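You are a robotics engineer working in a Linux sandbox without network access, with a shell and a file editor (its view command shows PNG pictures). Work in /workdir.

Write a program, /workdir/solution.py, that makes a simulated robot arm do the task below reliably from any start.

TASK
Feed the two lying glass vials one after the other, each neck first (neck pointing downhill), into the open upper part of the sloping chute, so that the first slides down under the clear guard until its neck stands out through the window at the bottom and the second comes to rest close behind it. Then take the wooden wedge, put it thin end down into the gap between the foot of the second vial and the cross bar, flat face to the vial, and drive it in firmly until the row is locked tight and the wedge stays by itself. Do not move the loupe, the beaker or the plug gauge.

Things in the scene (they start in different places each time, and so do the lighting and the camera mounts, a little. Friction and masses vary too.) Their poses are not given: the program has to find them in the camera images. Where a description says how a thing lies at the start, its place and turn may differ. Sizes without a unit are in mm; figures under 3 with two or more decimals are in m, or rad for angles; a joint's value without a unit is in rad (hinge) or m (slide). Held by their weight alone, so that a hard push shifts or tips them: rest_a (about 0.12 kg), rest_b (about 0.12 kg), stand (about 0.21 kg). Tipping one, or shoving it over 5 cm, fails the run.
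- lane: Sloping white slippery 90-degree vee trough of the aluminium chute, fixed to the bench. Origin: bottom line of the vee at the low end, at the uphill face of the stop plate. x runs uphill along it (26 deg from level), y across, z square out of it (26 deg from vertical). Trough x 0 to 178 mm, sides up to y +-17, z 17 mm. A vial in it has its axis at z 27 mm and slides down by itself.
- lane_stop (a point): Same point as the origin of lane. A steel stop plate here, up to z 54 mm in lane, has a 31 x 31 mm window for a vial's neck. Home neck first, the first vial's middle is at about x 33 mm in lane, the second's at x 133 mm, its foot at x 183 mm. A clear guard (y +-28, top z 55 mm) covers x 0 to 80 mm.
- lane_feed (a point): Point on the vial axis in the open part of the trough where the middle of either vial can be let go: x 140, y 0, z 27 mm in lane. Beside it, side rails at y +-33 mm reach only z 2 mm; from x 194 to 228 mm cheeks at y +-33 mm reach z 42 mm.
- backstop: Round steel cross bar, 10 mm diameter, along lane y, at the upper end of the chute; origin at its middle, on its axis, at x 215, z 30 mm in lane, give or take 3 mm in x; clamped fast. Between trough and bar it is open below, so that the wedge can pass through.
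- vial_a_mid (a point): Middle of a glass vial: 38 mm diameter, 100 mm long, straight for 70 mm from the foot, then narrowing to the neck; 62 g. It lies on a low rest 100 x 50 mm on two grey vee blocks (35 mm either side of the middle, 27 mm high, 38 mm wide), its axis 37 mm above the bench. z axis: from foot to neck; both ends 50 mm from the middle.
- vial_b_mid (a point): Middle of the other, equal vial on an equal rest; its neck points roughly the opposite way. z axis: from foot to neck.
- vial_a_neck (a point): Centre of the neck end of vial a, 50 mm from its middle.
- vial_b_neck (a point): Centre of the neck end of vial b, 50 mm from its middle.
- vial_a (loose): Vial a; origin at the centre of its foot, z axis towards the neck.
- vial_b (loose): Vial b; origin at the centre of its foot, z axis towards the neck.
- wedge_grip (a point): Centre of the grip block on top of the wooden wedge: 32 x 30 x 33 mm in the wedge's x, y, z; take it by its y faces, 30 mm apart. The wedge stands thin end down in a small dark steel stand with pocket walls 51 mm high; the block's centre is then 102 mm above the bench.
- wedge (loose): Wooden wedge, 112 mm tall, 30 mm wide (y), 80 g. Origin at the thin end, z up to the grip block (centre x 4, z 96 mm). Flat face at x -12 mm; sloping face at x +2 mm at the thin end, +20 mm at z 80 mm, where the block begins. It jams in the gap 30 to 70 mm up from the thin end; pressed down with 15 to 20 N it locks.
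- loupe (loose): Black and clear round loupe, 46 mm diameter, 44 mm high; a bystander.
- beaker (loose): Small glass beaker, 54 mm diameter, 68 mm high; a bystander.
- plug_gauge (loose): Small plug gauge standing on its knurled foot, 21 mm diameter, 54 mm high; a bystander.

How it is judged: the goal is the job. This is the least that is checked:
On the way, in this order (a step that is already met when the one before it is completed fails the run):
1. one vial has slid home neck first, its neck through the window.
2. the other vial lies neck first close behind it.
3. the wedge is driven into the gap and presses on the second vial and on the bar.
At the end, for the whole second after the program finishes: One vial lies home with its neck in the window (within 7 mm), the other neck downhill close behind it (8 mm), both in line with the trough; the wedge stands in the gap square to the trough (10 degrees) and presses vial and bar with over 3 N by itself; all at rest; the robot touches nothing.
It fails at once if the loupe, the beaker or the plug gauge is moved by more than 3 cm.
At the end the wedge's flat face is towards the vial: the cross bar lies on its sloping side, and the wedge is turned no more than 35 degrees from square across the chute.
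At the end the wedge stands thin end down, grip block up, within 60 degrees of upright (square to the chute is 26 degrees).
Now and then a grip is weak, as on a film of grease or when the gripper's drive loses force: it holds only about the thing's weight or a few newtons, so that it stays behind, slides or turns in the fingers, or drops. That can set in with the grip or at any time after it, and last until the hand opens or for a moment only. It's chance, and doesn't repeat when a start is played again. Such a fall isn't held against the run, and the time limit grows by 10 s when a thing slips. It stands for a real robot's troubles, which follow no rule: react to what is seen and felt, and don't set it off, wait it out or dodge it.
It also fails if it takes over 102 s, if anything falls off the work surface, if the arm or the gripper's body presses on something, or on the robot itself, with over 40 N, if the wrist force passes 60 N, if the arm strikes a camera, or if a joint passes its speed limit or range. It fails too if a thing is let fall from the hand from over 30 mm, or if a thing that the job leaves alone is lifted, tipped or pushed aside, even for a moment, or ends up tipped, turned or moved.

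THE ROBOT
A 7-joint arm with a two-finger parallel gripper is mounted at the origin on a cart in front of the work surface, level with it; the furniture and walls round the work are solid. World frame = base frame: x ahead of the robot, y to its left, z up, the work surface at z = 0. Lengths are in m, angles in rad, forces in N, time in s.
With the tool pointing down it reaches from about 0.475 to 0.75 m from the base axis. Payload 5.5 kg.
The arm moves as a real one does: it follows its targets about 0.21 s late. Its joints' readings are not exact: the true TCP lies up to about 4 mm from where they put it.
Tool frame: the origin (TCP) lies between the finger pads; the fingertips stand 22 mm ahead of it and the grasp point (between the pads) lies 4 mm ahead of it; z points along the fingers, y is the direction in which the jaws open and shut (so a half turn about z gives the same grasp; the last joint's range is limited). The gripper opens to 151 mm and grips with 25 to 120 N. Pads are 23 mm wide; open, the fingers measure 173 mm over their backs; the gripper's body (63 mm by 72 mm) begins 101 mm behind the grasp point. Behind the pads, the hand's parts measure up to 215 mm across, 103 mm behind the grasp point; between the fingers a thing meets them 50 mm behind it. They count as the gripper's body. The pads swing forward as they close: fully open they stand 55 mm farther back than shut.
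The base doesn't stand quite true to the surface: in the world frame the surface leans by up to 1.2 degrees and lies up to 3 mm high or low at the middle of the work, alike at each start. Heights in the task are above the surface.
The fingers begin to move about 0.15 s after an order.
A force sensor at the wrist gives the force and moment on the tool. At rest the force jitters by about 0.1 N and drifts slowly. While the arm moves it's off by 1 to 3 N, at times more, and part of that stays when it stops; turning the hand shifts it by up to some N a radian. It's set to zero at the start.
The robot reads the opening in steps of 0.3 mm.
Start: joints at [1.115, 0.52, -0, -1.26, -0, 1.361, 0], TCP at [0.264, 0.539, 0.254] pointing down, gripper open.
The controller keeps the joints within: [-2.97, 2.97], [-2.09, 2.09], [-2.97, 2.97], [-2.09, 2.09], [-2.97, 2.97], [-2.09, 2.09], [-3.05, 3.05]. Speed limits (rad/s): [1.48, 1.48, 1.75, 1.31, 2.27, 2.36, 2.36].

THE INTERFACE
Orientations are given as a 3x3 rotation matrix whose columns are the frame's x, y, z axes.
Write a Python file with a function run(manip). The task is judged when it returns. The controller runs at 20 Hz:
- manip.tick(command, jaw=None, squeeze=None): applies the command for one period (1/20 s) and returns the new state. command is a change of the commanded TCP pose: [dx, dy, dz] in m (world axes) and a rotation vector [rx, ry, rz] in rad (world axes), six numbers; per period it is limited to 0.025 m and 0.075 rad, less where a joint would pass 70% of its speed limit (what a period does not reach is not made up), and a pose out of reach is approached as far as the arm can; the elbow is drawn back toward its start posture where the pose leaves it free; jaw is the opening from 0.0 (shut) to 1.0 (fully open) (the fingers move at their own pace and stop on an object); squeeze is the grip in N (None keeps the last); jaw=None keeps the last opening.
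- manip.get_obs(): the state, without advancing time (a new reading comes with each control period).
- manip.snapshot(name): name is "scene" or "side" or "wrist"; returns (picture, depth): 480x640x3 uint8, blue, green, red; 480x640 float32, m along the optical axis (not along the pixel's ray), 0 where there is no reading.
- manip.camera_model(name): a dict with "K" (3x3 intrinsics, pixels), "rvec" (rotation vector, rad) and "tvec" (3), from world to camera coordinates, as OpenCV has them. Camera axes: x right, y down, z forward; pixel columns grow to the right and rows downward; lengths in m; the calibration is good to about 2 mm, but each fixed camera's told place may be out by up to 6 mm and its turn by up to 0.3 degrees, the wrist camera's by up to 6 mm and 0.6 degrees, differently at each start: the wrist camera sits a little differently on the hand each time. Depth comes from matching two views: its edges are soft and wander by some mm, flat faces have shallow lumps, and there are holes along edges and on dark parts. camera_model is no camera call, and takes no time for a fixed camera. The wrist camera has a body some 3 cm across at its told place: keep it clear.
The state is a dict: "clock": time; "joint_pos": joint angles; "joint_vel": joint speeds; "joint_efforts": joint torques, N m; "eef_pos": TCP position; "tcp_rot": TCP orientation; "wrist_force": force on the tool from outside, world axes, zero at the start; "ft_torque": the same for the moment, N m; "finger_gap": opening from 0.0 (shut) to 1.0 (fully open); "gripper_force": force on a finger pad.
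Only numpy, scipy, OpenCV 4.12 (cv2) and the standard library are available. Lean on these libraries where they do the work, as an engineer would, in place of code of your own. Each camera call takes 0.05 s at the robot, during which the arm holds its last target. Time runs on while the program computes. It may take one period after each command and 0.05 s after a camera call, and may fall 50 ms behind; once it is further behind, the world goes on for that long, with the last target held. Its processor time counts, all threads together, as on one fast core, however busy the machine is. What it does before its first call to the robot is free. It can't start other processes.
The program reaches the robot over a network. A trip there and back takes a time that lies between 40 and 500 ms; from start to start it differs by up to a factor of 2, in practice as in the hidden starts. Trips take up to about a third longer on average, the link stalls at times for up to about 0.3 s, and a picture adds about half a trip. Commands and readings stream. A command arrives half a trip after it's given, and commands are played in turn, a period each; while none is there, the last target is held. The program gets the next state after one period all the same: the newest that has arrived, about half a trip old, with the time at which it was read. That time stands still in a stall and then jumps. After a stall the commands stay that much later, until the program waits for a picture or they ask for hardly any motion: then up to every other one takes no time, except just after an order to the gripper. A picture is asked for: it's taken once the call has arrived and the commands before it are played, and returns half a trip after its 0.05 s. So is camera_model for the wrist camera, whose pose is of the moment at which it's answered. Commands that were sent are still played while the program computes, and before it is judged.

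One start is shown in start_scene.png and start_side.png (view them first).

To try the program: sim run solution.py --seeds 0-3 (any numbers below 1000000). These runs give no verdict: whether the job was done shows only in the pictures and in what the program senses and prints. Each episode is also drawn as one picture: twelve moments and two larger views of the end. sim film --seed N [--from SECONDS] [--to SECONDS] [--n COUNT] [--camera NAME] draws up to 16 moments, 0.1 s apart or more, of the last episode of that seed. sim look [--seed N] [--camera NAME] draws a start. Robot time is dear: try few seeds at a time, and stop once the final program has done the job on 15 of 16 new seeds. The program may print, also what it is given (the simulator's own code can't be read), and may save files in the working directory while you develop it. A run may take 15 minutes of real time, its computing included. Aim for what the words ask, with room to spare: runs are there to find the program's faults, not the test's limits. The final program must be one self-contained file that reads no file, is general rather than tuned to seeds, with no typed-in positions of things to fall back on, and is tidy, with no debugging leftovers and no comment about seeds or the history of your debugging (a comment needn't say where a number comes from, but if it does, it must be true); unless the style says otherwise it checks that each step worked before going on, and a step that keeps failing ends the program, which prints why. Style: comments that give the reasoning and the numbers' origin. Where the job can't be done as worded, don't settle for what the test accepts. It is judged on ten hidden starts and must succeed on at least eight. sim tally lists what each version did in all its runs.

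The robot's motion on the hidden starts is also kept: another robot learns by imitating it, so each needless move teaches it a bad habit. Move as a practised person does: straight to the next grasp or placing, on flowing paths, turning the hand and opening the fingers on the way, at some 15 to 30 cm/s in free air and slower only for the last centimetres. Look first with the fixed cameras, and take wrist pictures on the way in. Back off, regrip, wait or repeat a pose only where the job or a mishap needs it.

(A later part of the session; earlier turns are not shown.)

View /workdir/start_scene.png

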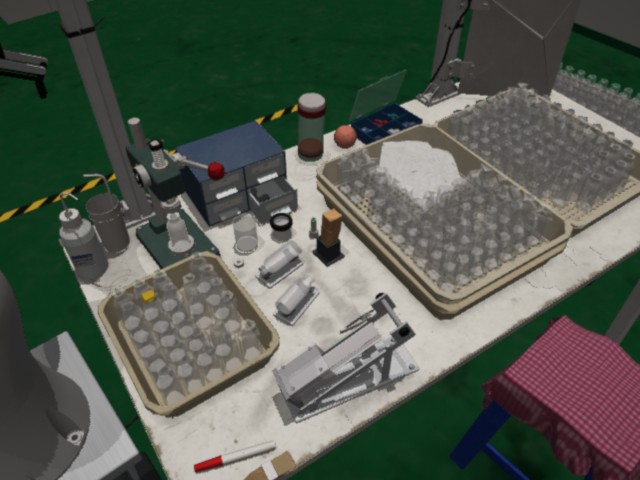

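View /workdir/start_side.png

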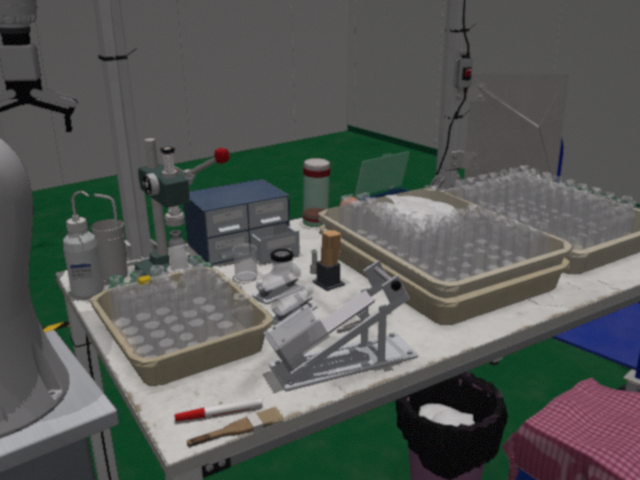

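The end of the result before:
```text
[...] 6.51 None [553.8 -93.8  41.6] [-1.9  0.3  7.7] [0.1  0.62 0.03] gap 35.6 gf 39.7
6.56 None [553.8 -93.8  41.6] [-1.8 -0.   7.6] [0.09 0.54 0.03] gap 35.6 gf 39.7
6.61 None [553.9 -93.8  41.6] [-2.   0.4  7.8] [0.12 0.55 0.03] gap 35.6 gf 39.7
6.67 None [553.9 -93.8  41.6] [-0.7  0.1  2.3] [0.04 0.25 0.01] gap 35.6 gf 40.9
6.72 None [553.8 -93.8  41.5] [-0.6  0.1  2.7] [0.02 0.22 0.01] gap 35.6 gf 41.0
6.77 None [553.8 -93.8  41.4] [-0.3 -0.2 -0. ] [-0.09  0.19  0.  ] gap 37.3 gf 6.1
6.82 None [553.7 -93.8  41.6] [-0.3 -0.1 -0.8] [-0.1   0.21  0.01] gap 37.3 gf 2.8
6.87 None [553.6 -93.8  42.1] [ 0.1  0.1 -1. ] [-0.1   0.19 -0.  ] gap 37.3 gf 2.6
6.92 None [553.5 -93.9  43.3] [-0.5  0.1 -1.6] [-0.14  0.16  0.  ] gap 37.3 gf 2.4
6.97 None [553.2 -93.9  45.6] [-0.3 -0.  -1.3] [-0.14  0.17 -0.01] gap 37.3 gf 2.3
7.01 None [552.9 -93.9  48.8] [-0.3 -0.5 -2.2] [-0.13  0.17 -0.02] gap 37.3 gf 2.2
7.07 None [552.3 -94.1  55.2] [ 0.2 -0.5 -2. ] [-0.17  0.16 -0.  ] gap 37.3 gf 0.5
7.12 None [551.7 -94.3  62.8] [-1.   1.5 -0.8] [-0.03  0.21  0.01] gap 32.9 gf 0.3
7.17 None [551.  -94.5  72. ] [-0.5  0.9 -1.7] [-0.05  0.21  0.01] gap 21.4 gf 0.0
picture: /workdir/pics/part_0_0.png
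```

View /workdir/pics/part_0_0.png

```bash
cd /workdir; time sim run dev.py --seeds 2-3
```

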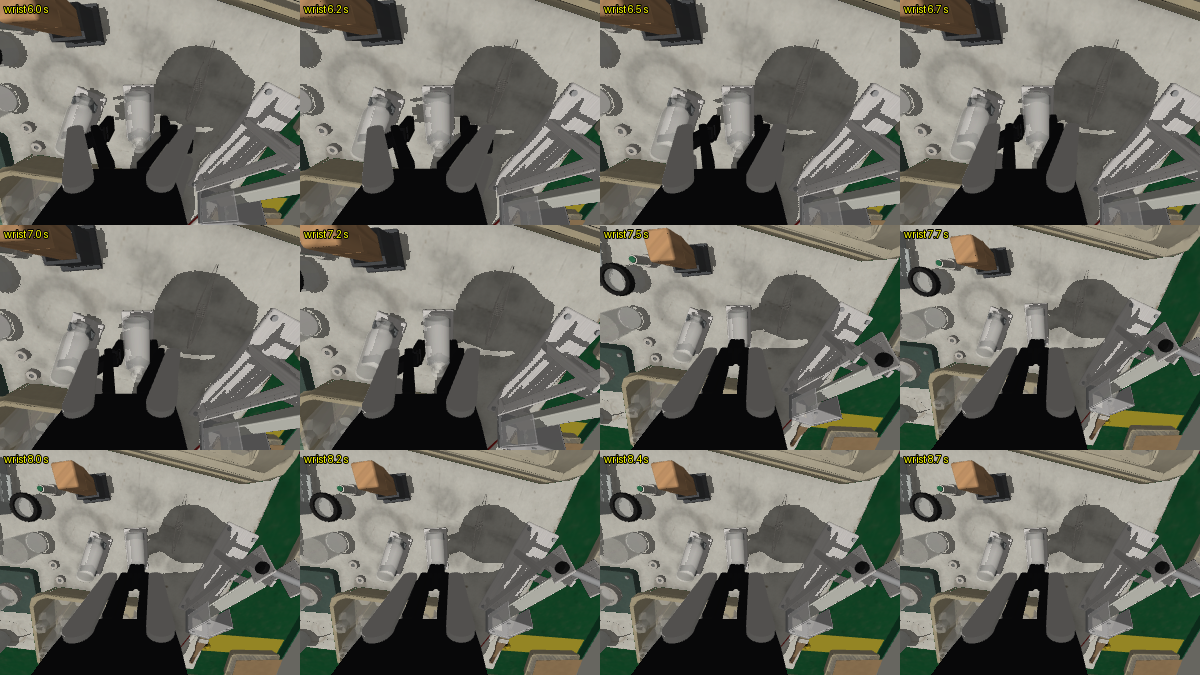

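```text
seed 2: ran (41.91 s, 0.76 s of it while the program computed)
  peaks (forces smoothed over 0.04 s; joint_speed as a share of its limit): {'wrist_N': 19.91, 'joint_speed': 0.62}
  printed:
    0.00 pick_vial
    0.00 choose_grasp
       grasp [0. 0. 0.] [-0.99  0.   -0.16]
       seat err [-3.2  0.9  1.5]
       4.49 fit vial_ 3612 1.0 [ 553.2 -122.1   33. ] d [-3.1  8.5 -0.7] [-0.   0.3  0. ]
       4.49 fit vial_ 3092 0.94 [ 534.2 -120.3   33.9] d [-16.   -8.5  -0.8] [-0.   0.3  0.2]
    5.72 grip
       gap 35.6 force 39.9
    6.26 feed_vial
       9.62 fit vial_ 5973 1.0 [ 477.4 -254.   168.8] d [ 0.   0.1 -0.1] [-0. -0.  0.]
       9.62 fit lane_ 10955 0.98 [ 389.9 -276.6   28.8] d [ 3.8 -7.4 -1. ] [ 0.1  0.4 -0.6]
    11.06 release
    11.41 pick_vial
    11.41 choose_grasp
       grasp [0. 0. 0.] [ 0.99  0.   -0.16]
       14.80 fit vial_ 3276 1.0 [565.7   9.4  32.9] d [-2.  -8.4 -0.8] [ 0.  -0.5  2.1]
       14.80 fit vial_ 2762 0.9 [584.5  15.7  34. ] d [-17.9   7.6  -0.6] [-0.   0.9  2.6]
    16.27 grip
       gap 36.0 force 40.2
    16.79 feed_vial
       19.17 fit vial_ 5737 1.0 [ 479.3 -264.3  168.5] d [-0.8 -0.1 -0.2] [ 0.  -0.2 -0.4]
       19.17 fit lane_ 4112 0.92 [ 389.6 -279.6   27.6] d [-0.  -3.  -1.2] [-0.8 -0.7  1.3]
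    20.62 release
    20.98 pick_wedge
       22.98 fit vial_ 943 0.99 [134.9   0.8  27.5] d [1.9 0.8 0.5] [-0.  -0.4 -0.1]
       22.98 fit vial_ 893 0.94 [137.6   0.6  28.3] d [-4.6 -0.6  1.3] [ 0.   6.1 -6.2]
       22.98 fit wedge 1087 1.0 [666.7 -52.1   4.3] d [-2.6 -8.6 -1.8] [-0.1  0.7  2.8]
    24.43 grip
       gap 28.5 force 39.2
    25.04 set_wedge
       27.74 fit wedge 1990 1.0 [ 530.6 -270.7  165.7] d [ 1.  -0.3 -0.1] [-0.2 -0.3  0.7]
       27.74 fit lane_ 605 0.3 [ 388.2 -277.3   27.6] d [-1.7  1.9  0.8] [-0.  -0.  -0.6]
       27.74 fit vial_ 1290 1.0 [136.8  -1.9  26.3] d [ 3.8 -1.9 -0.7] [-0.  -0.1 -0. ]
    bar 0.2184328247756177 foot 0.18675194930907263 jam 0.05580389096242261
    29.08 drive
    0 29.375 [ 2.03 -0.   18.  ] [ 2.01  0.08 19.33] [0.3 0.1 0.5] [-0.06  1.01  0.01] 39.8
    1 29.4333 [ 2.03  0.   17.6 ] [ 1.98  0.07 18.77] [-0.1 -0.   0.4] [-0.05  1.03  0.01] 39.8
    2 29.4833 [ 2.03  0.   17.2 ] [ 1.96  0.06 18.47] [ 0.1 -0.3  0.5] [-0.06  1.01  0.01] 39.8
    3 29.525 [ 2.03 -0.   16.8 ] [ 1.95  0.05 18.31] [-0.1 -0.2  0.6] [-0.06  1.02  0.01] 39.8
    4 29.575 [ 2.03e+00 -1.00e-02  1.64e+01] [ 1.94  0.04 18.18] [ 0.  -0.3  0.4] [-0.06  1.03  0.01] 39.8
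    5 29.6333 [ 2.03e+00 -1.00e-02  1.60e+01] [ 1.95  0.04 18.07] [-0.2 -0.1  0.6] [-0.06  1.02  0.  ] 39.8
    6 29.6833 [ 2.03e+00 -1.00e-02  1.56e+01] [ 1.95  0.03 17.93] [-0.2 -0.1  0.5] [-0.06  1.02  0.01] 39.8
    7 29.7333 [ 2.02e+00 -1.00e-02  1.52e+01] [ 1.95  0.03 17.73] [-0.1 -0.1  0.7] [-0.05  1.03  0.01] 39.8
    8 29.7833 [ 2.02e+00 -1.00e-02  1.48e+01] [ 1.95  0.03 17.45] [-0.1 -0.   0.6] [-0.06  1.02  0.01] 39.8
    9 29.8167 [ 2.02 -0.02 14.4 ] [ 1.95  0.02 17.25] [-0.   0.   0.8] [-0.06  1.01  0.01] 39.8
    10 29.8833 [ 2.02 -0.02 14.  ] [ 1.94  0.02 16.79] [ 0.  -0.2  0.4] [-0.06  1.02  0.01] 39.8
    11 29.925 [ 2.02 -0.02 13.6 ] [ 1.94  0.02 16.49] [ 0.  -0.4  0.5] [-0.06  1.02  0.02] 39.8
    12 29.9667 [ 2.02 -0.03 13.2 ] [ 1.94  0.02 16.18] [-0.1 -0.5  0.8] [-0.05  1.02  0.02] 39.8
    13 30.0333 [ 2.02 -0.03 12.8 ] [1.940e+00 1.000e-02 1.567e+01] [-0.  -0.3  0.5] [-0.06  1.02  0.01] 39.8
    14 30.075 [ 2.02 -0.04 12.4 ] [1.930e+00 1.000e-02 1.534e+01] [ 0.1 -0.4  0.3] [-0.05  1.01  0.01] 39.8
    15 30.125 [ 2.02 -0.04 12.  ] [1.930e+00 1.000e-02 1.495e+01] [-0.  -0.3  0.5] [-0.04  1.02  0.01] 39.8
    16 30.1833 [ 2.02 -0.05 11.6 ] [1.930e+00 1.000e-02 1.449e+01] [-0.1  0.2  0.5] [-0.05  1.02  0.01] 39.8
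    17 30.225 [ 2.02 -0.04 11.2 ] [1.930e+00 1.000e-02 1.416e+01] [-0.1  0.3  0.7] [-0.05  1.01  0.  ] 39.8
    18 30.275 [ 2.02 -0.04 10.8 ] [ 1.93  0.   13.76] [ 0.  -0.4  0.7] [-0.06  1.01  0.  ] 39.8
    19 30.3333 [ 2.02 -0.05 10.4 ] [ 1.93  0.   13.29] [ 0.1 -0.4  0.8] [-0.07  1.02  0.02] 39.8
    20 30.3833 [ 2.02 -0.05 10.  ] [ 1.93 -0.   12.89] [-0.  -0.1  0.2] [-0.05  1.03  0.01] 39.8
    21 30.425 [ 2.02 -0.05  9.6 ] [ 1.930e+00 -1.000e-02  1.256e+01] [0.2 0.1 0.6] [-0.06  1.01  0.  ] 39.8
    22 30.4833 [ 2.02 -0.05  9.2 ] [ 1.930e+00 -1.000e-02  1.209e+01] [ 0.1 -0.4  0.7] [-0.06  1.01  0.01] 39.8
    23 30.5333 [ 2.02 -0.06  8.8 ] [ 1.930e+00 -1.000e-02  1.169e+01] [-0.3  0.1  0.4] [-0.05  1.03  0.01] 39.8
    24 30.5667 [ 2.02 -0.06  8.4 ] [ 1.93 -0.02 11.43] [-0.  -0.3  0.1] [-0.05  1.02  0.01] 39.8
    25 30.6333 [ 2.02 -0.06  8.  ] [ 1.93 -0.02 10.89] [-0.5 -0.3  0.6] [-0.06  1.02  0.  ] 39.8
    26 30.6333 [ 2.01 -0.07  7.6 ] [ 1.93 -0.02 10.89] [-0.5 -0.3  0.6] [-0.06  1.02  0.  ] 39.8
    27 30.6333 [ 2.   -0.07  7.2 ] [ 1.93 -0.02 10.89] [-0.5 -0.3  0.6] [-0.06  1.02  0.  ] 39.8
    28 30.6333 [ 2.   -0.07  6.8 ] [ 1.93 -0.02 10.89] [-0.5 -0.3  0.6] [-0.06  1.02  0.  ] 39.8
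    29 30.6333 [ 1.99 -0.08  6.4 ] [ 1.93 -0.02 10.89] [-0.5 -0.3  0.6] [-0.06  1.02  0.  ] 39.8
    30 30.6333 [ 1.98 -0.08  6.  ] [ 1.93 -0.02 10.89] [-0.5 -0.3  0.6] [-0.06  1.02  0.  ] 39.8
    31 30.925 [ 1.97 -0.09  5.6 ] [ 1.92 -0.03  8.65] [-0.  -0.3  0.4] [-0.06  1.01  0.01] 39.8
    32 30.975 [ 1.97 -0.09  5.2 ] [ 1.92 -0.03  8.41] [-0.1 -0.1  0.4] [-0.05  1.01  0.01] 39.8
    33 31.025 [ 1.97 -0.09  4.8 ] [ 1.92 -0.03  8.24] [-0.  -0.5  0.5] [-0.05  1.02  0.01] 39.8
    34 31.0833 [ 1.97 -0.1   4.4 ] [ 1.93 -0.04  8.  ] [ 0.2 -0.1  0.5] [-0.06  1.02  0.02] 39.8
    35 31.125 [ 1.97 -0.1   4.  ] [ 1.93 -0.04  7.79] [-0.1 -0.3  0.4] [-0.04  1.02  0.01] 39.8
    36 31.175 [ 1.97 -0.11  3.6 ] [ 1.93 -0.04  7.5 ] [-0.2 -0.2  0.7] [-0.06  1.02  0.  ] 39.8
    37 31.2333 [ 1.97 -0.11  3.2 ] [ 1.92 -0.04  7.11] [ 0.1 -0.1  0.3] [-0.05  1.01  0.02] 39.8
    38 31.2833 [ 1.97 -0.11  2.8 ] [ 1.91 -0.05  6.75] [-0.  -0.1  0.2] [-0.05  1.03  0.02] 39.8
    39 31.3333 [ 1.97 -0.11  2.4 ] [ 1.89 -0.04  6.38] [-0.  -0.3  0.4] [-0.06  1.13  0.  ] 39.8
    40 31.3833 [ 1.97 -0.12  2.  ] [ 1.83 -0.04  5.99] [-0.3 -0.3  0.9] [-0.05  1.26  0.01] 39.8
    41 31.4167 [ 1.97 -0.12  1.6 ] [ 1.81 -0.03  5.73] [-0.9 -0.2  1. ] [-0.05  1.34 -0.  ] 39.8
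    42 31.4833 [ 1.95 -0.12  1.2 ] [ 1.74 -0.02  5.19] [-1.4 -0.1  0.8] [-0.06  1.5   0.  ] 39.9
    43 31.5167 [ 1.93 -0.13  0.8 ] [ 1.7  -0.02  4.92] [-1.3 -0.2  1. ] [-0.06  1.57  0.01] 39.9
    44 31.575 [ 1.91 -0.13  0.4 ] [ 1.64 -0.    4.45] [-2.  -0.5  1.2] [-0.06  1.73  0.02] 40.0
    45 31.625 [ 1.88 -0.14 -0.  ] [1.59 0.   4.05] [-2.3 -0.2  1.4] [-0.06  1.86  0.01] 40.0
    46 31.6833 [ 1.85 -0.14 -0.4 ] [1.53 0.02 3.57] [-2.6 -0.1  1.8] [-0.05  2.02  0.  ] 40.1
    47 31.725 [ 1.81 -0.14 -0.8 ] [1.49 0.02 3.23] [-3.2 -0.   2.3] [-0.05  2.13  0.01] 40.1
    48 31.775 [ 1.76 -0.14 -0.9 ] [1.43 0.03 2.82] [-3.4 -0.2  1.8] [-0.06  2.25 -0.  ] 40.1
    49 31.8333 [ 1.71 -0.14 -1.3 ] [1.36 0.05 2.35] [-3.8 -0.3  2.2] [-0.05  2.42  0.01] 40.1
    50 31.8833 [ 1.65 -0.15 -1.4 ] [1.31 0.05 1.94] [-4.3  0.1  2.5] [-0.06  2.54 -0.  ] 40.2
    51 31.9333 [ 1.59 -0.15 -1.5 ] [1.25 0.07 1.53] [-4.7 -0.   2.6] [-0.07  2.68  0.01] 40.2
    52 31.9833 [ 1.52 -0.15 -1.6 ] [1.18 0.07 1.13] [-5.2  0.1  3. ] [-0.04  2.79 -0.  ] 40.2
    53 32.025 [ 1.44 -0.15 -1.7 ] [1.13 0.08 0.79] [-5.5  0.1  3.2] [-0.04  2.88  0.  ] 40.2
    54 32.0833 [ 1.36 -0.14 -1.8 ] [1.05 0.09 0.31] [-5.8 -0.2  2.9] [-0.07  3.01  0.01] 40.3
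    55 32.1333 [ 1.27 -0.15 -1.9 ] [ 0.98  0.1  -0.07] [-6.  -0.3  3.2] [-0.07  3.08  0.01] 40.3
    56 32.175 [ 1.18 -0.15 -2.  ] [ 0.92  0.1  -0.36] [-6.3  0.   3.6] [-0.05  3.14 -0.  ] 40.3
    57 32.225 [ 1.09 -0.15 -2.1 ] [ 0.86  0.1  -0.68] [-6.2 -0.1  4.1] [-0.02  3.19  0.01] 40.4
    58 32.2833 [ 0.99 -0.15 -2.2 ] [ 0.79  0.11 -1.  ] [-6.2  0.2  4.2] [-0.    3.22 -0.  ] 40.4
    59 32.325 [ 0.9  -0.15 -2.3 ] [ 0.75  0.11 -1.18] [-6.1  0.3  4.7] [ 0.01  3.22 -0.  ] 40.4
    60 32.3833 [ 0.81 -0.15 -2.4 ] [ 0.69  0.12 -1.39] [-6.4  0.4  4.9] [ 0.04  3.19 -0.01] 40.4
    61 32.4333 [ 0.71 -0.14 -2.5 ] [ 0.64  0.12 -1.54] [-6.5  0.2  4.8] [ 0.05  3.15 -0.02] 40.4
    62 32.475 [ 0.62 -0.14 -2.6 ] [ 0.6   0.11 -1.64] [-5.9  0.3  4.9] [ 0.07  3.1  -0.02] 40.4
    63 32.475 [ 0.53 -0.13 -2.7 ] [ 0.6   0.11 -1.64] [-5.9  0.3  4.9] [ 0.07  3.1  -0.02] 40.4
    64 32.575 [ 0.44 -0.13 -2.8 ] [ 0.5   0.11 -1.87] [-5.6  0.3  4.7] [ 0.1   2.94 -0.03] 40.3
    65 32.6167 [ 0.36 -0.12 -2.9 ] [ 0.46  0.1  -1.96] [-5.3  0.3  4.5] [ 0.1   2.88 -0.03] 40.3
    66 32.675 [ 0.28 -0.12 -3.  ] [ 0.4   0.1  -2.08] [-5.   0.5  4.3] [ 0.12  2.75 -0.03] 40.3
    67 32.725 [ 0.2  -0.11 -3.1 ] [ 0.35  0.09 -2.17] [-4.7  0.4  4.6] [ 0.12  2.66 -0.04] 40.3
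    68 32.775 [ 0.13 -0.1  -3.2 ] [ 0.3   0.08 -2.27] [-4.3  0.3  4.5] [ 0.13  2.57 -0.02] 40.3
    69 32.825 [ 0.07 -0.1  -3.3 ] [ 0.25  0.07 -2.37] [-4.3  0.2  4.1] [ 0.13  2.46 -0.03] 40.2
    70 32.8833 [ 0.  -0.1 -3.4] [ 0.19  0.06 -2.47] [-4.2  0.2  3.9] [ 0.12  2.34 -0.03] 40.2
    71 32.925 [-0.06 -0.09 -3.5 ] [ 0.15  0.05 -2.55] [-3.4  0.3  4.1] [ 0.11  2.26 -0.04] 40.2
    72 32.975 [-0.11 -0.09 -3.6 ] [ 0.1   0.04 -2.64] [-3.7  0.5  4. ] [ 0.12  2.16 -0.02] 40.1
    73 33.0333 [-0.17 -0.08 -3.7 ] [ 0.04  0.04 -2.75] [-3.1  0.4  3.8] [ 0.11  2.06 -0.03] 40.1
    74 33.0833 [-0.21 -0.08 -3.8 ] [-0.    0.03 -2.84] [-2.7  0.1  3.8] [ 0.13  1.98 -0.03] 40.1
    75 33.1333 [-0.25 -0.07 -3.9 ] [-0.05  0.02 -2.94] [-2.6  0.2  3.8] [ 0.1   1.89 -0.03] 40.1
    76 33.175 [-0.29 -0.07 -4.  ] [-0.09  0.02 -3.02] [-2.5  0.2  3.7] [ 0.11  1.82 -0.03] 40.1
    77 33.2333 [-0.33 -0.07 -4.1 ] [-0.14  0.01 -3.13] [-2.4  0.   3.6] [ 0.11  1.74 -0.04] 40.1
    78 33.275 [-0.37 -0.07 -4.2 ] [-0.17  0.01 -3.21] [-2.   0.2  3.3] [ 0.1   1.66 -0.04] 40.1
    79 33.325 [-0.4  -0.07 -4.3 ] [-0.21  0.01 -3.3 ] [-1.9  0.3  3.4] [ 0.1   1.63 -0.04] 40.0
    80 33.375 [-0.42 -0.06 -4.4 ] [-0.25  0.   -3.39] [-1.7  0.1  3.6] [ 0.1   1.56 -0.03] 40.0
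    81 33.4333 [-0.45 -0.06 -4.5 ] [-0.29 -0.   -3.51] [-1.3  0.3  3.5] [ 0.08  1.52 -0.06] 40.0
    82 33.4667 [-0.47 -0.06 -4.6 ] [-0.32 -0.   -3.57] [-1.3  0.3  3.4] [ 0.1   1.48 -0.05] 40.0
    83 33.5167 [-0.49 -0.05 -4.7 ] [-0.35 -0.01 -3.67] [-1.2  0.2  3.6] [ 0.08  1.44 -0.04] 40.0
    84 33.575 [-0.51 -0.05 -4.8 ] [-0.39 -0.01 -3.78] [-1.4  0.3  3.8] [ 0.08  1.4  -0.05] 40.0
    85 33.625 [-0.53 -0.04 -4.9 ] [-0.42 -0.01 -3.87] [-1.1  0.1  3.4] [ 0.1   1.39 -0.05] 40.0
    86 33.6833 [-0.55 -0.04 -5.  ] [-0.45 -0.01 -3.98] [-1.1 -0.   3.7] [ 0.08  1.36 -0.06] 40.0
    87 33.725 [-0.56 -0.04 -5.1 ] [-0.48 -0.01 -4.07] [-1.   0.1  3.7] [ 0.08  1.35 -0.05] 40.0
    88 33.775 [-0.58 -0.04 -5.2 ] [-0.51 -0.01 -4.16] [-0.7  0.1  4.2] [ 0.07  1.33 -0.05] 40.0
    89 33.8333 [-0.59 -0.04 -5.3 ] [-0.53 -0.01 -4.28] [-0.8  0.1  3.9] [ 0.08  1.32 -0.05] 40.0
    90 33.8833 [-0.6  -0.04 -5.4 ] [-0.56 -0.01 -4.38] [-1.2  0.   4.2] [ 0.07  1.32 -0.05] 40.0
    91 33.9333 [-0.62 -0.04 -5.5 ] [-0.58 -0.01 -4.47] [-0.8 -0.   4. ] [ 0.06  1.34 -0.06] 40.0
    92 33.975 [-0.63 -0.04 -5.6 ] [-0.6  -0.02 -4.55] [-0.6 -0.2  4.1] [ 0.06  1.34 -0.05] 40.1
    93 34.0333 [-0.64 -0.04 -5.7 ] [-0.63 -0.02 -4.67] [-0.9  0.2  4.2] [ 0.03  1.35 -0.06] 40.1
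    94 34.075 [-0.65 -0.04 -5.8 ] [-0.64 -0.02 -4.75] [-0.9  0.1  4.4] [ 0.04  1.37 -0.05] 40.1
    95 34.1333 [-0.67 -0.04 -5.9 ] [-0.66 -0.01 -4.87] [-0.9 -0.1  4.5] [ 0.02  1.38 -0.06] 40.1
    96 34.1833 [-0.68 -0.04 -6.  ] [-0.69 -0.02 -4.97] [-1.2 -0.   4.5] [ 0.02  1.39 -0.06] 40.1
    97 34.225 [-0.7  -0.04 -6.1 ] [-0.7  -0.02 -5.05] [-1.2  0.1  4.7] [ 0.02  1.41 -0.07] 40.1
    98 34.2833 [-0.72 -0.04 -6.2 ] [-0.73 -0.02 -5.16] [-1.1  0.2  5.1] [ 0.01  1.43 -0.04] 40.1
    99 34.3333 [-0.73 -0.04 -6.3 ] [-0.75 -0.02 -5.26] [-1.1  0.   4.9] [ 0.02  1.45 -0.05] 40.1
    100 34.375 [-0.75 -0.04 -6.4 ] [-0.76 -0.02 -5.34] [-1.1 -0.2  5.3] [-0.    1.46 -0.06] 40.2
    101 34.425 [-0.77 -0.04 -6.5 ] [-0.78 -0.02 -5.44] [-1.4 -0.2  5.4] [ 0.03  1.49 -0.07] 40.2
    102 34.4667 [-0.79 -0.04 -6.6 ] [-0.8  -0.01 -5.52] [-1.3  0.1  5.2] [ 0.01  1.52 -0.06] 40.2
    103 34.4667 [-0.81 -0.04 -6.7 ] [-0.8  -0.01 -5.52] [-1.3  0.1  5.2] [ 0.01  1.52 -0.06] 40.2
    104 34.575 [-0.83 -0.04 -6.8 ] [-0.84 -0.01 -5.74] [-1.7  0.2  5.6] [-0.01  1.55 -0.07] 40.2
    105 34.6333 [-0.85 -0.04 -6.9 ] [-0.86 -0.02 -5.86] [-1.7  0.3  5.6] [-0.    1.57 -0.06] 40.2
    106 34.6833 [-0.88 -0.03 -7.  ] [-0.88 -0.01 -5.95] [-1.8 -0.2  5.7] [ 0.    1.59 -0.07] 40.2
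    107 34.7333 [-0.91 -0.03 -7.1 ] [-0.9  -0.01 -6.05] [-1.9  0.1  5.6] [-0.01  1.61 -0.07] 40.3
    108 34.7833 [-0.93 -0.03 -7.2 ] [-0.92 -0.02 -6.15] [-1.8 -0.4  6. ] [ 0.02  1.61 -0.08] 40.3
    109 34.8333 [-0.96 -0.04 -7.3 ] [-0.94 -0.02 -6.25] [-2.  -0.1  6.2] [-0.    1.63 -0.07] 40.3
    110 34.8833 [-0.99 -0.04 -7.4 ] [-0.96 -0.02 -6.35] [-2.1 -0.1  6.4] [-0.    1.65 -0.08] 40.3
    111 34.925 [-1.02 -0.04 -7.5 ] [-0.98 -0.01 -6.43] [-2.  -0.3  6.2] [ 0.    1.66 -0.07] 40.3
    112 34.975 [-1.05 -0.05 -7.6 ] [-1.   -0.02 -6.53] [-2.  -0.   6.7] [-0.01  1.68 -0.05] 40.3
    113 35.0333 [-1.08 -0.05 -7.7 ] [-1.02 -0.02 -6.64] [-2.3 -0.   6.4] [-0.01  1.68 -0.08] 40.3
    114 35.0667 [-1.12 -0.05 -7.8 ] [-1.04 -0.02 -6.71] [-2.1 -0.   6.7] [-0.01  1.69 -0.08] 40.3
    115 35.1333 [-1.15 -0.05 -7.9 ] [-1.07 -0.02 -6.84] [-2.2 -0.1  6.9] [-0.01  1.71 -0.07] 40.4
    116 35.1833 [-1.18 -0.05 -8.  ] [-1.09 -0.02 -6.94] [-2.4  0.   6.8] [ 0.    1.7  -0.08] 40.4
    117 35.2333 [-1.22 -0.05 -8.1 ] [-1.12 -0.02 -7.03] [-2.2 -0.1  7. ] [-0.02  1.7  -0.07] 40.4
    118 35.275 [-1.25 -0.05 -8.2 ] [-1.14 -0.03 -7.11] [-2.1  0.   7.3] [ 0.01  1.7  -0.09] 40.4
    119 35.325 [-1.28 -0.05 -8.3 ] [-1.16 -0.03 -7.21] [-2.1  0.   7.3] [-0.    1.68 -0.08] 40.4
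    120 35.3833 [-1.31 -0.05 -8.4 ] [-1.19 -0.03 -7.32] [-1.8 -0.3  7.7] [ 0.01  1.69 -0.08] 40.4
    121 35.4333 [-1.34 -0.05 -8.5 ] [-1.21 -0.04 -7.42] [-2.2 -0.1  7.5] [ 0.01  1.69 -0.07] 40.4
    122 35.4833 [-1.37 -0.05 -8.6 ] [-1.24 -0.04 -7.52] [-1.9 -0.1  7.9] [ 0.03  1.68 -0.08] 40.4
    123 35.525 [-1.4  -0.06 -8.7 ] [-1.26 -0.04 -7.6 ] [-2.2  0.1  8.1] [ 0.02  1.67 -0.08] 40.5
    124 35.5667 [-1.44 -0.05 -8.8 ] [-1.28 -0.04 -7.68] [-2.3 -0.1  7.9] [ 0.02  1.64 -0.09] 40.5
    125 35.6167 [-1.47 -0.06 -8.9 ] [-1.31 -0.04 -7.78] [-1.9 -0.   7.8] [ 0.02  1.65 -0.09] 40.5
    126 35.6833 [-1.5  -0.06 -9.  ] [-1.34 -0.05 -7.9 ] [-1.6  0.3  8.5] [ 0.02  1.66 -0.08] 40.5
    127 35.7333 [-1.52 -0.05 -9.1 ] [-1.37 -0.06 -8.  ] [-2.  -0.2  8.1] [ 0.02  1.62 -0.09] 40.5
    128 35.7833 [-1.55 -0.06 -9.2 ] [-1.39 -0.06 -8.1 ] [-1.7  0.2  8.6] [ 0.03  1.63 -0.1 ] 40.5
    129 35.8333 [-1.58 -0.05 -9.3 ] [-1.42 -0.06 -8.19] [-1.8  0.2  8.8] [ 0.04  1.61 -0.1 ] 40.5
    130 35.8833 [-1.61 -0.05 -9.4 ] [-1.44 -0.07 -8.29] [-1.5 -0.   8.5] [ 0.03  1.61 -0.1 ] 40.6
    131 35.9167 [-1.63 -0.05 -9.5 ] [-1.46 -0.07 -8.36] [-1.9  0.2  8.7] [ 0.03  1.61 -0.1 ] 40.6
    132 35.9833 [-1.66 -0.05 -9.6 ] [-1.49 -0.07 -8.48] [-1.9 -0.1  9.2] [ 0.03  1.62 -0.1 ] 40.6
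< truncated lines 172-316 >
...   2.4] [-0.02  2.64  0.05] 40.1
    40 29.9583 [1.34 0.08 3.5 ] [1.06 0.28 4.44] [-4.6 -0.   2.8] [-0.01  2.69  0.05] 40.1
    41 30.0 [1.27 0.08 3.4 ] [1.01 0.28 4.23] [-4.3 -0.2  2.8] [-0.01  2.68  0.04] 40.1
    42 30.0417 [1.21 0.07 3.3 ] [0.97 0.29 4.05] [-4.3  0.1  2.6] [-0.02  2.68  0.05] 40.1
    43 30.1083 [1.15 0.07 3.2 ] [0.91 0.29 3.83] [-4.1  0.2  2.7] [-0.    2.63  0.04] 40.1
    44 30.1417 [1.08 0.08 3.1 ] [0.88 0.29 3.73] [-4.1  0.1  2.7] [-0.01  2.6   0.05] 40.1
    45 30.2083 [1.02 0.08 3.  ] [0.81 0.28 3.56] [-4.1 -0.   2.5] [-0.01  2.55  0.06] 40.1
    46 30.2583 [0.96 0.08 2.9 ] [0.77 0.28 3.45] [-4.1  0.1  2.6] [0.   2.5  0.05] 40.1
    47 30.3 [0.9  0.08 2.8 ] [0.73 0.28 3.36] [-3.9  0.1  2.4] [0.02 2.44 0.04] 40.1
    48 30.35 [0.84 0.08 2.7 ] [0.68 0.27 3.25] [-3.6  0.   2.4] [0.   2.38 0.04] 40.1
    49 30.4083 [0.79 0.08 2.6 ] [0.63 0.26 3.14] [-3.8  0.   2. ] [0.02 2.33 0.05] 40.1
    50 30.4583 [0.73 0.08 2.5 ] [0.59 0.26 3.04] [-3.3  0.   2.1] [0.01 2.28 0.05] 40.1
    51 30.5083 [0.68 0.08 2.4 ] [0.55 0.25 2.94] [-3.3  0.1  2.1] [0.   2.22 0.05] 40.0
    52 30.55 [0.63 0.08 2.3 ] [0.51 0.25 2.86] [-3.  -0.2  1.7] [0.03 2.17 0.04] 40.0
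    53 30.6 [0.59 0.08 1.9 ] [0.47 0.25 2.76] [-3.  -0.   2.2] [0.   2.13 0.05] 40.0
    54 30.65 [0.54 0.08 1.8 ] [0.43 0.24 2.66] [-2.8  0.2  1.9] [0.   2.08 0.04] 40.0
    55 30.7083 [0.5  0.08 1.4 ] [0.38 0.23 2.54] [-2.6  0.   1.7] [-0.01  2.02  0.03] 40.0
    56 30.75 [0.46 0.08 1.  ] [0.35 0.23 2.46] [-2.5  0.2  1.8] [-0.    1.99  0.04] 40.0
    57 30.8 [0.42 0.09 0.6 ] [0.31 0.22 2.31] [-2.6  0.3  1.7] [-0.01  1.98  0.03] 40.0
    58 30.8583 [0.38 0.09 0.2 ] [0.26 0.21 2.1 ] [-2.5  0.2  1.8] [-0.02  1.96  0.04] 40.0
    59 30.8917 [ 0.35  0.09 -0.2 ] [0.23 0.22 1.96] [-2.3  0.1  1.7] [-0.02  1.97  0.05] 40.0
    60 30.9583 [ 0.31  0.1  -0.6 ] [0.16 0.22 1.6 ] [-2.7  0.2  1.9] [-0.02  2.02  0.04] 40.0
    61 30.9917 [ 0.27  0.1  -1.  ] [0.13 0.22 1.4 ] [-2.8  0.2  2.1] [-0.01  2.05  0.04] 40.0
    62 31.0583 [ 0.23  0.1  -1.1 ] [0.05 0.23 0.96] [-2.5  0.   1.8] [-0.02  2.1   0.03] 40.0
    63 31.1083 [ 0.19  0.1  -1.5 ] [-0.01  0.24  0.65] [-2.8  0.3  2.3] [-0.02  2.17  0.03] 40.0
    64 31.1583 [ 0.15  0.11 -1.6 ] [-0.05  0.24  0.33] [-3.3 -0.1  2.8] [-0.01  2.24  0.04] 40.0
    65 31.2 [ 0.1   0.11 -1.7 ] [-0.1   0.25  0.05] [-3.4  0.4  3.3] [-0.02  2.31  0.03] 40.1
    66 31.2583 [ 0.05  0.11 -1.8 ] [-0.16  0.25 -0.33] [-4.1  0.3  3.2] [-0.01  2.37  0.04] 40.1
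    67 31.3 [-0.01  0.12 -1.9 ] [-0.2   0.26 -0.59] [-3.7  0.2  3.8] [-0.03  2.44  0.04] 40.2
    68 31.3583 [-0.07  0.12 -2.  ] [-0.26  0.26 -0.92] [-4.2  0.2  3.4] [-0.01  2.5   0.03] 40.2
    69 31.4083 [-0.13  0.12 -2.1 ] [-0.31  0.26 -1.17] [-4.3  0.2  4. ] [-0.01  2.5   0.03] 40.2
    70 31.4583 [-0.2   0.12 -2.2 ] [-0.36  0.26 -1.37] [-4.   0.1  4.2] [-0.01  2.5   0.02] 40.3
    71 31.5083 [-0.26  0.13 -2.3 ] [-0.4   0.27 -1.54] [-4.1  0.1  4.4] [-0.    2.48  0.03] 40.3
    72 31.5583 [-0.32  0.13 -2.4 ] [-0.44  0.27 -1.68] [-4.4  0.4  4.2] [0.01 2.47 0.03] 40.3
    73 31.6083 [-0.38  0.13 -2.5 ] [-0.48  0.27 -1.81] [-3.8  0.2  4.5] [0.02 2.42 0.04] 40.3
    74 31.65 [-0.44  0.14 -2.6 ] [-0.52  0.27 -1.91] [-4.   0.3  4.8] [0.02 2.41 0.02] 40.3
    75 31.7083 [-0.5   0.14 -2.7 ] [-0.56  0.26 -2.03] [-3.8  0.1  4.6] [0.03 2.34 0.03] 40.3
    76 31.75 [-0.56  0.14 -2.8 ] [-0.6   0.26 -2.12] [-3.4  0.2  4.5] [0.04 2.31 0.04] 40.3
    77 31.8083 [-0.61  0.15 -2.9 ] [-0.64  0.26 -2.24] [-3.6  0.1  4.7] [0.05 2.22 0.03] 40.3
    78 31.8583 [-0.66  0.15 -3.  ] [-0.69  0.26 -2.33] [-3.1  0.3  4.7] [0.06 2.18 0.01] 40.3
    79 31.9083 [-0.71  0.15 -3.1 ] [-0.73  0.26 -2.43] [-3.2  0.2  4.2] [0.05 2.12 0.01] 40.3
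    80 31.9583 [-0.76  0.16 -3.2 ] [-0.77  0.25 -2.53] [-2.7  0.2  4.3] [0.05 2.08 0.02] 40.3
    81 32.0 [-0.8   0.16 -3.3 ] [-0.8   0.25 -2.61] [-2.8  0.2  4.6] [0.04 2.03 0.02] 40.2
    82 32.05 [-0.84  0.16 -3.4 ] [-0.84  0.24 -2.71] [-2.8  0.4  4.5] [0.06 1.99 0.01] 40.2
    83 32.1083 [-0.88  0.17 -3.5 ] [-0.88  0.24 -2.82] [-2.1  0.1  4.8] [0.06 1.93 0.01] 40.2
    84 32.15 [-0.91  0.17 -3.6 ] [-0.91  0.24 -2.9 ] [-2.8  0.3  4.9] [0.06 1.9  0.02] 40.2
    85 32.2083 [-0.95  0.17 -3.7 ] [-0.95  0.23 -3.01] [-2.5  0.1  4.7] [0.05 1.85 0.01] 40.2
    86 32.25 [-0.99  0.18 -3.8 ] [-0.98  0.23 -3.09] [-2.4  0.3  4.6] [0.05 1.82 0.03] 40.2
    87 32.3083 [-1.03  0.18 -3.9 ] [-1.02  0.23 -3.2 ] [-2.1  0.2  4.9] [0.05 1.8  0.02] 40.2
    88 32.35 [-1.06  0.18 -4.  ] [-1.04  0.23 -3.28] [-2.3  0.3  5.1] [0.03 1.78 0.03] 40.2
    89 32.4083 [-1.09  0.19 -4.1 ] [-1.08  0.22 -3.39] [-2.2  0.4  5.1] [0.04 1.74 0.02] 40.2
    90 32.45 [-1.13  0.2  -4.2 ] [-1.1   0.22 -3.48] [-1.9  0.   5. ] [0.04 1.73 0.02] 40.2
    91 32.5 [-1.16  0.2  -4.3 ] [-1.13  0.22 -3.57] [-2.2  0.2  4.9] [0.02 1.7  0.02] 40.2
    92 32.55 [-1.19  0.2  -4.4 ] [-1.16  0.22 -3.67] [-2.1  0.1  5. ] [0.03 1.68 0.01] 40.3
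    93 32.5917 [-1.22  0.2  -4.5 ] [-1.18  0.22 -3.75] [-2.1  0.   5.2] [0.03 1.67 0.02] 40.3
    94 32.6583 [-1.25  0.2  -4.6 ] [-1.22  0.22 -3.88] [-1.9  0.1  5.1] [0.03 1.66 0.01] 40.3
    95 32.7083 [-1.28  0.2  -4.7 ] [-1.25  0.22 -3.98] [-1.5  0.2  5.1] [0.02 1.65 0.01] 40.3
    96 32.7583 [-1.3  0.2 -4.8] [-1.27  0.21 -4.07] [-1.9  0.1  5.4] [0.02 1.61 0.02] 40.3
    97 32.7917 [-1.33  0.2  -4.9 ] [-1.29  0.22 -4.14] [-1.8  0.3  5.9] [0.03 1.63 0.01] 40.3
    98 32.85 [-1.36  0.21 -5.  ] [-1.33  0.21 -4.25] [-2.   0.1  5.8] [0.03 1.61 0.01] 40.3
    99 32.9083 [-1.39  0.21 -5.1 ] [-1.35  0.21 -4.37] [-1.6  0.2  5.7] [0.03 1.59 0.01] 40.3
    100 32.9583 [-1.41  0.21 -5.2 ] [-1.38  0.21 -4.46] [-1.6  0.4  5.7] [0.03 1.58 0.  ] 40.3
    101 33.0 [-1.44  0.22 -5.3 ] [-1.4   0.21 -4.54] [-1.7  0.   5.9] [ 0.01  1.57 -0.  ] 40.3
    102 33.05 [-1.46  0.22 -5.4 ] [-1.43  0.21 -4.64] [-1.6  0.   5.9] [0.01 1.57 0.01] 40.3
    103 33.1 [-1.49  0.22 -5.5 ] [-1.45  0.21 -4.74] [-1.5  0.2  6.1] [0.03 1.57 0.01] 40.3
    104 33.1583 [-1.51  0.22 -5.6 ] [-1.48  0.21 -4.85] [-1.5 -0.1  5.9] [0.03 1.57 0.  ] 40.3
    105 33.2083 [-1.53  0.22 -5.7 ] [-1.5   0.21 -4.95] [-1.8  0.2  6.3] [ 0.04  1.57 -0.  ] 40.4
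    106 33.2583 [-1.56  0.22 -5.8 ] [-1.52  0.21 -5.05] [-1.5  0.2  6.5] [0.03 1.56 0.  ] 40.4
    107 33.2917 [-1.58  0.23 -5.9 ] [-1.54  0.21 -5.11] [-1.6  0.2  6.3] [ 0.04  1.55 -0.  ] 40.4
    108 33.35 [-1.6   0.23 -6.  ] [-1.56  0.21 -5.23] [-1.5 -0.1  6.6] [0.04 1.57 0.01] 40.4
    109 33.4083 [-1.63  0.23 -6.1 ] [-1.59  0.21 -5.34] [-1.6  0.2  6.4] [ 0.04  1.57 -0.  ] 40.4
    110 33.45 [-1.65  0.23 -6.2 ] [-1.61  0.21 -5.42] [-1.5  0.1  6.8] [0.03 1.57 0.  ] 40.4
    111 33.5 [-1.67  0.23 -6.3 ] [-1.63  0.21 -5.52] [-1.6 -0.1  7. ] [ 0.03  1.58 -0.01] 40.4
    112 33.55 [-1.7   0.23 -6.4 ] [-1.65  0.21 -5.62] [-1.4  0.   7.1] [ 0.02  1.56 -0.02] 40.4
    113 33.6 [-1.72  0.23 -6.5 ] [-1.68  0.21 -5.71] [-1.9  0.1  7.1] [0.03 1.59 0.  ] 40.5
    114 33.6583 [-1.75  0.23 -6.6 ] [-1.7   0.21 -5.83] [-1.7  0.4  7.3] [0.04 1.57 0.  ] 40.5
    115 33.6917 [-1.77  0.24 -6.7 ] [-1.72  0.21 -5.89] [-1.8  0.5  7.3] [ 0.04  1.57 -0.01] 40.5
    116 33.7583 [-1.8   0.25 -6.8 ] [-1.74  0.21 -6.02] [-1.6  0.1  7.5] [ 0.03  1.58 -0.02] 40.5
    117 33.8083 [-1.83  0.25 -6.9 ] [-1.76  0.2  -6.12] [-1.6  0.3  7.4] [ 0.04  1.58 -0.01] 40.5
    118 33.85 [-1.85  0.25 -7.  ] [-1.78  0.21 -6.2 ] [-2.   0.5  7.8] [ 0.05  1.59 -0.01] 40.5
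    119 33.9 [-1.88  0.26 -7.1 ] [-1.8  0.2 -6.3] [-1.8  0.3  8. ] [ 0.04  1.6  -0.01] 40.5
    120 33.95 [-1.91  0.26 -7.2 ] [-1.83  0.2  -6.4 ] [-1.8  0.1  7.6] [ 0.05  1.6  -0.01] 40.6
    121 34.0083 [-1.93  0.26 -7.3 ] [-1.86  0.2  -6.51] [-1.8  0.   7.9] [ 0.04  1.59 -0.01] 40.6
    122 34.0583 [-1.96  0.26 -7.4 ] [-1.87  0.21 -6.61] [-1.8  0.1  8.3] [ 0.03  1.61 -0.01] 40.6
    123 34.1083 [-1.99  0.27 -7.5 ] [-1.9  0.2 -6.7] [-1.9  0.1  8.7] [ 0.02  1.6  -0.01] 40.6
    124 34.1583 [-2.02  0.27 -7.6 ] [-1.92  0.21 -6.8 ] [-1.7  0.1  8.3] [ 0.04  1.59 -0.01] 40.6
    125 34.2083 [-2.04  0.27 -7.7 ] [-1.94  0.21 -6.9 ] [-1.4  0.4  8.6] [ 0.03  1.61 -0.01] 40.6
    126 34.2583 [-2.06  0.27 -7.8 ] [-1.96  0.21 -6.99] [-1.7  0.1  8.6] [ 0.04  1.58 -0.01] 40.7
    127 34.3083 [-2.09  0.28 -7.9 ] [-1.99  0.21 -7.09] [-1.8  0.3  8.9] [ 0.05  1.6  -0.02] 40.7
    128 34.3583 [-2.11  0.28 -8.  ] [-2.01  0.2  -7.19] [-1.6  0.1  9.2] [ 0.05  1.6  -0.02] 40.7
    129 34.4083 [-2.14  0.28 -8.1 ] [-2.03  0.2  -7.28] [-1.8  0.2  9.4] [ 0.04  1.6  -0.02] 40.7
    130 34.4583 [-2.17  0.29 -8.2 ] [-2.06  0.2  -7.38] [-1.8  0.2 10.1] [ 0.03  1.62 -0.03] 40.7
    131 34.4917 [-2.19  0.29 -8.3 ] [-2.07  0.2  -7.44] [-2.   0.1  9.7] [ 0.04  1.59 -0.02] 40.7
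    132 34.55 [-2.22  0.29 -8.4 ] [-2.1   0.2  -7.56] [-1.5  0.2  9.8] [ 0.04  1.61 -0.03] 40.7
    133 34.6 [-2.24  0.29 -8.5 ] [-2.12  0.2  -7.67] [-1.7  0.3 10.2] [ 0.05  1.6  -0.03] 40.8
    134 34.65 [-2.27  0.3  -8.6 ] [-2.15  0.2  -7.78] [-2.   0.4 10.1] [ 0.04  1.6  -0.02] 40.8
    135 34.7 [-2.3   0.31 -8.7 ] [-2.18  0.2  -7.9 ] [-1.7  0.3 10.4] [ 0.05  1.6  -0.02] 40.8
    136 34.7583 [-2.32  0.31 -8.8 ] [-2.2   0.2  -8.03] [-1.7  0.2 10. ] [ 0.06  1.6  -0.02] 40.8
    137 34.8083 [-2.35  0.31 -8.9 ] [-2.23  0.2  -8.14] [-1.8  0.4 11. ] [ 0.04  1.61 -0.05] 40.8
    138 34.85 [-2.38  0.32 -9.  ] [-2.25  0.2  -8.22] [-1.9  0.1 11. ] [ 0.03  1.6  -0.01] 40.8
    139 34.9083 [-2.41  0.32 -9.1 ] [-2.28  0.2  -8.34] [-1.9  0.3 11.1] [ 0.04  1.61 -0.03] 40.9
    140 34.9583 [-2.44  0.32 -9.2 ] [-2.3   0.2  -8.43] [-1.7  0.4 11.6] [ 0.04  1.62 -0.03] 40.9
    141 35.0 [-2.46  0.33 -9.3 ] [-2.32  0.2  -8.52] [-1.6  0.3 11.6] [ 0.05  1.61 -0.02] 40.9
    142 35.0417 [-2.48  0.34 -9.4 ] [-2.34  0.2  -8.6 ] [-2.1  0.2 11.3] [ 0.05  1.62 -0.03] 41.0
    143 35.1083 [-2.52  0.34 -9.5 ] [-2.37  0.2  -8.73] [-1.8  0.3 12.2] [ 0.02  1.61 -0.03] 41.0
    144 35.1583 [-2.54  0.34 -9.6 ] [-2.39  0.2  -8.82] [-2.3  0.2 12.6] [ 0.04  1.62 -0.03] 41.0
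    145 35.2083 [-2.58  0.35 -9.7 ] [-2.41  0.2  -8.92] [-2.1 -0.1 12.7] [ 0.03  1.63 -0.04] 41.0
    146 35.2583 [-2.61  0.34 -9.8 ] [-2.44  0.2  -9.01] [-2.1  0.1 13.3] [ 0.03  1.65 -0.03] 41.1
    147 35.3083 [-2.64  0.35 -9.9 ] [-2.46  0.2  -9.11] [-2.3 -0.1 13.1] [ 0.02  1.63 -0.03] 41.0
    148 35.35 [ -2.67   0.35 -10.  ] [-2.48  0.2  -9.19] [-1.6  0.1 12.6] [ 0.03  1.59 -0.04] 41.0
    149 35.4083 [ -2.7    0.35 -10.1 ] [-2.51  0.2  -9.3 ] [-1.9  0.3 12.9] [ 0.05  1.61 -0.04] 41.1
    150 35.45 [ -2.73   0.35 -10.2 ] [-2.53  0.2  -9.38] [-1.9  0.3 13.8] [ 0.03  1.61 -0.03] 41.1
    151 35.5083 [ -2.76   0.36 -10.3 ] [-2.55  0.2  -9.49] [-2.   0.1 13.4] [ 0.06  1.62 -0.04] 41.1
    152 35.5583 [ -2.78   0.36 -10.4 ] [-2.58  0.19 -9.59] [-2.   0.1 14.1] [ 0.05  1.61 -0.03] 41.2
    153 35.6 [ -2.81   0.36 -10.5 ] [-2.6   0.19 -9.67] [-2.2 -0.  14.6] [ 0.04  1.61 -0.03] 41.2
    154 35.65 [ -2.85   0.36 -10.6 ] [-2.62  0.19 -9.77] [-2.1  0.1 14.3] [ 0.04  1.61 -0.04] 41.2
    155 35.7 [ -2.88   0.36 -10.7 ] [-2.64  0.19 -9.86] [-1.8  0.1 13.9] [ 0.03  1.57 -0.03] 41.2
    156 35.7583 [ -2.91   0.36 -10.8 ] [-2.67  0.19 -9.97] [-2.   0.1 14.8] [ 0.07  1.6  -0.04] 41.3
    157 35.8 [ -2.94   0.36 -10.9 ] [ -2.69   0.19 -10.05] [-1.9  0.1 14.6] [ 0.06  1.56 -0.04] 41.2
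    158 35.8583 [ -2.96   0.36 -11.  ] [ -2.72   0.18 -10.16] [-1.7 -0.  14.3] [ 0.07  1.54 -0.03] 41.3
    159 35.9083 [ -2.99   0.36 -11.1 ] [ -2.74   0.18 -10.26] [-1.7  0.5 15.3] [ 0.06  1.56 -0.04] 41.3
    160 35.9417 [ -3.02   0.37 -11.2 ] [ -2.76   0.18 -10.32] [-1.5  0.1 15.5] [ 0.06  1.56 -0.04] 41.3
    161 36.0083 [ -3.04   0.37 -11.3 ] [ -2.79   0.18 -10.45] [-1.6  0.2 15. ] [ 0.06  1.52 -0.04] 41.3
    162 36.0583 [ -3.06   0.38 -11.4 ] [ -2.81   0.18 -10.55] [-1.6  0.1 15.8] [ 0.06  1.56 -0.04] 41.3
    163 36.1083 [ -3.09   0.38 -11.5 ] [ -2.83   0.17 -10.64] [-1.7  0.2 15.8] [ 0.08  1.57 -0.04] 41.4
    164 36.15 [ -3.11   0.38 -11.6 ] [ -2.85   0.17 -10.72] [-2.1  0.3 15.9] [ 0.07  1.55 -0.04] 41.4
    165 36.2 [ -3.14   0.38 -11.7 ] [ -2.88   0.17 -10.82] [-1.9  0.5 16.4] [ 0.07  1.56 -0.03] 41.4
    166 36.2583 [ -3.17   0.39 -11.8 ] [ -2.9    0.17 -10.92] [-1.9  0.2 16. ] [ 0.08  1.52 -0.03] 41.4
    167 36.3083 [ -3.2   0.4 -11.9] [ -2.92   0.17 -11.02] [-2.   0.4 16.5] [ 0.05  1.53 -0.04] 41.5
    168 36.3583 [ -3.23   0.4  -12.  ] [ -2.94   0.17 -11.12] [-2.1  0.2 17.5] [ 0.08  1.59 -0.04] 41.5
    169 36.4 [ -3.26   0.4  -12.1 ] [ -2.96   0.16 -11.2 ] [-2.1 -0.  17.6] [ 0.07  1.57 -0.04] 41.5
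    170 36.45 [ -3.29   0.4  -12.2 ] [ -2.98   0.17 -11.29] [-1.7 -0.1 16.8] [ 0.07  1.55 -0.04] 41.5
    171 36.5083 [ -3.32   0.4  -12.3 ] [ -3.01   0.16 -11.41] [-2.1  0.2 17.3] [ 0.05  1.52 -0.04] 41.5
    172 36.5583 [ -3.35   0.41 -12.4 ] [ -3.03   0.16 -11.5 ] [-1.7  0.2 18. ] [ 0.06  1.59 -0.04] 41.6
    173 36.6083 [ -3.38   0.41 -12.5 ] [ -3.05   0.16 -11.6 ] [-2.   0.4 18.6] [ 0.06  1.57 -0.04] 41.6
    174 36.6583 [ -3.41   0.42 -12.6 ] [ -3.08   0.16 -11.69] [-2.3  0.3 19.1] [ 0.08  1.58 -0.04] 41.7
    175 36.7083 [ -3.44   0.42 -12.7 ] [ -3.1    0.15 -11.79] [-1.6  0.3 17.9] [ 0.09  1.52 -0.04] 41.6
    176 36.75 [ -3.47   0.42 -12.8 ] [ -3.12   0.16 -11.87] [-2.  0. 19.] [ 0.07  1.61 -0.03] 41.7
    177 36.8083 [ -3.5    0.43 -12.9 ] [ -3.15   0.16 -11.98] [-2.   0.2 18.5] [ 0.06  1.53 -0.03] 41.7
    178 36.8583 [ -3.53   0.43 -13.  ] [ -3.17   0.16 -12.07] [-1.8  0.2 19.1] [ 0.07  1.54 -0.05] 41.8
    179 36.9083 [ -3.55   0.43 -13.1 ] [ -3.19   0.15 -12.16] [-1.9  0.4 18.6] [ 0.06  1.52 -0.04] 41.7
    180 36.9583 [ -3.58   0.44 -13.2 ] [ -3.21   0.15 -12.26] [-1.8  0.1 19.6] [ 0.07  1.54 -0.04] 41.8
    181 36.9917 [ -3.61   0.44 -13.3 ] [ -3.23   0.15 -12.32] [-1.8 -0.  19.9] [ 0.12  1.56 -0.03] 41.9
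    182 37.05 [ -3.64   0.44 -13.4 ] [ -3.26   0.15 -12.44] [-1.8  0.1 19. ] [ 0.07  1.5  -0.03] 41.7
    183 37.1 [ -3.66   0.44 -13.5 ] [ -3.28   0.14 -12.53] [-1.8  0.2 20.1] [ 0.09  1.54 -0.04] 41.9
    0 37.1583 [ -3.66   0.44 -13.5 ] [ -3.31   0.14 -12.64] [-1.9  0.3 20.8] [ 0.08  1.54 -0.05]
    1 37.2 [ -3.66   0.44 -13.5 ] [ -3.32   0.14 -12.72] [-1.8  0.6 20.6] [ 0.07  1.53 -0.04]
    2 37.2583 [ -3.66   0.44 -13.5 ] [ -3.35   0.14 -12.83] [-1.9  0.4 21.5] [ 0.11  1.59 -0.04]
    3 37.3083 [ -3.66   0.44 -13.5 ] [ -3.37   0.14 -12.92] [-1.8  0.4 21.9] [ 0.09  1.54 -0.04]
    4 37.3583 [ -3.66   0.44 -13.5 ] [ -3.39   0.14 -12.98] [-1.3  0.1 20.2] [ 0.08  1.49 -0.05]
    5 37.4 [ -3.66   0.44 -13.5 ] [ -3.4    0.14 -13.03] [-1.8  0.2 21.6] [ 0.09  1.53 -0.04]
    6 37.45 [ -3.66   0.44 -13.5 ] [ -3.41   0.14 -13.05] [-1.7  0.3 22.3] [ 0.13  1.55 -0.04]
    7 37.5083 [ -3.66   0.44 -13.5 ] [ -3.41   0.14 -13.09] [-1.6  0.2 19.8] [ 0.04  1.46 -0.06]
    8 37.55 [ -3.66   0.44 -13.5 ] [ -3.41   0.14 -13.11] [-1.4 -0.3 20. ] [ 0.06  1.48 -0.04]
    9 37.6083 [ -3.66   0.44 -13.5 ] [ -3.42   0.14 -13.12] [-1.8  0.1 20.3] [ 0.06  1.48 -0.05]
    37.61 release
    tag -0.51798
seed 2 drawn, picture: /workdir/pics/film_14_2.png
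seed 3 drawn, picture: /workdir/pics/film_14_3.png
2 run

real	2m11.569s
user	0m0.041s
sys	0m0.004s
```

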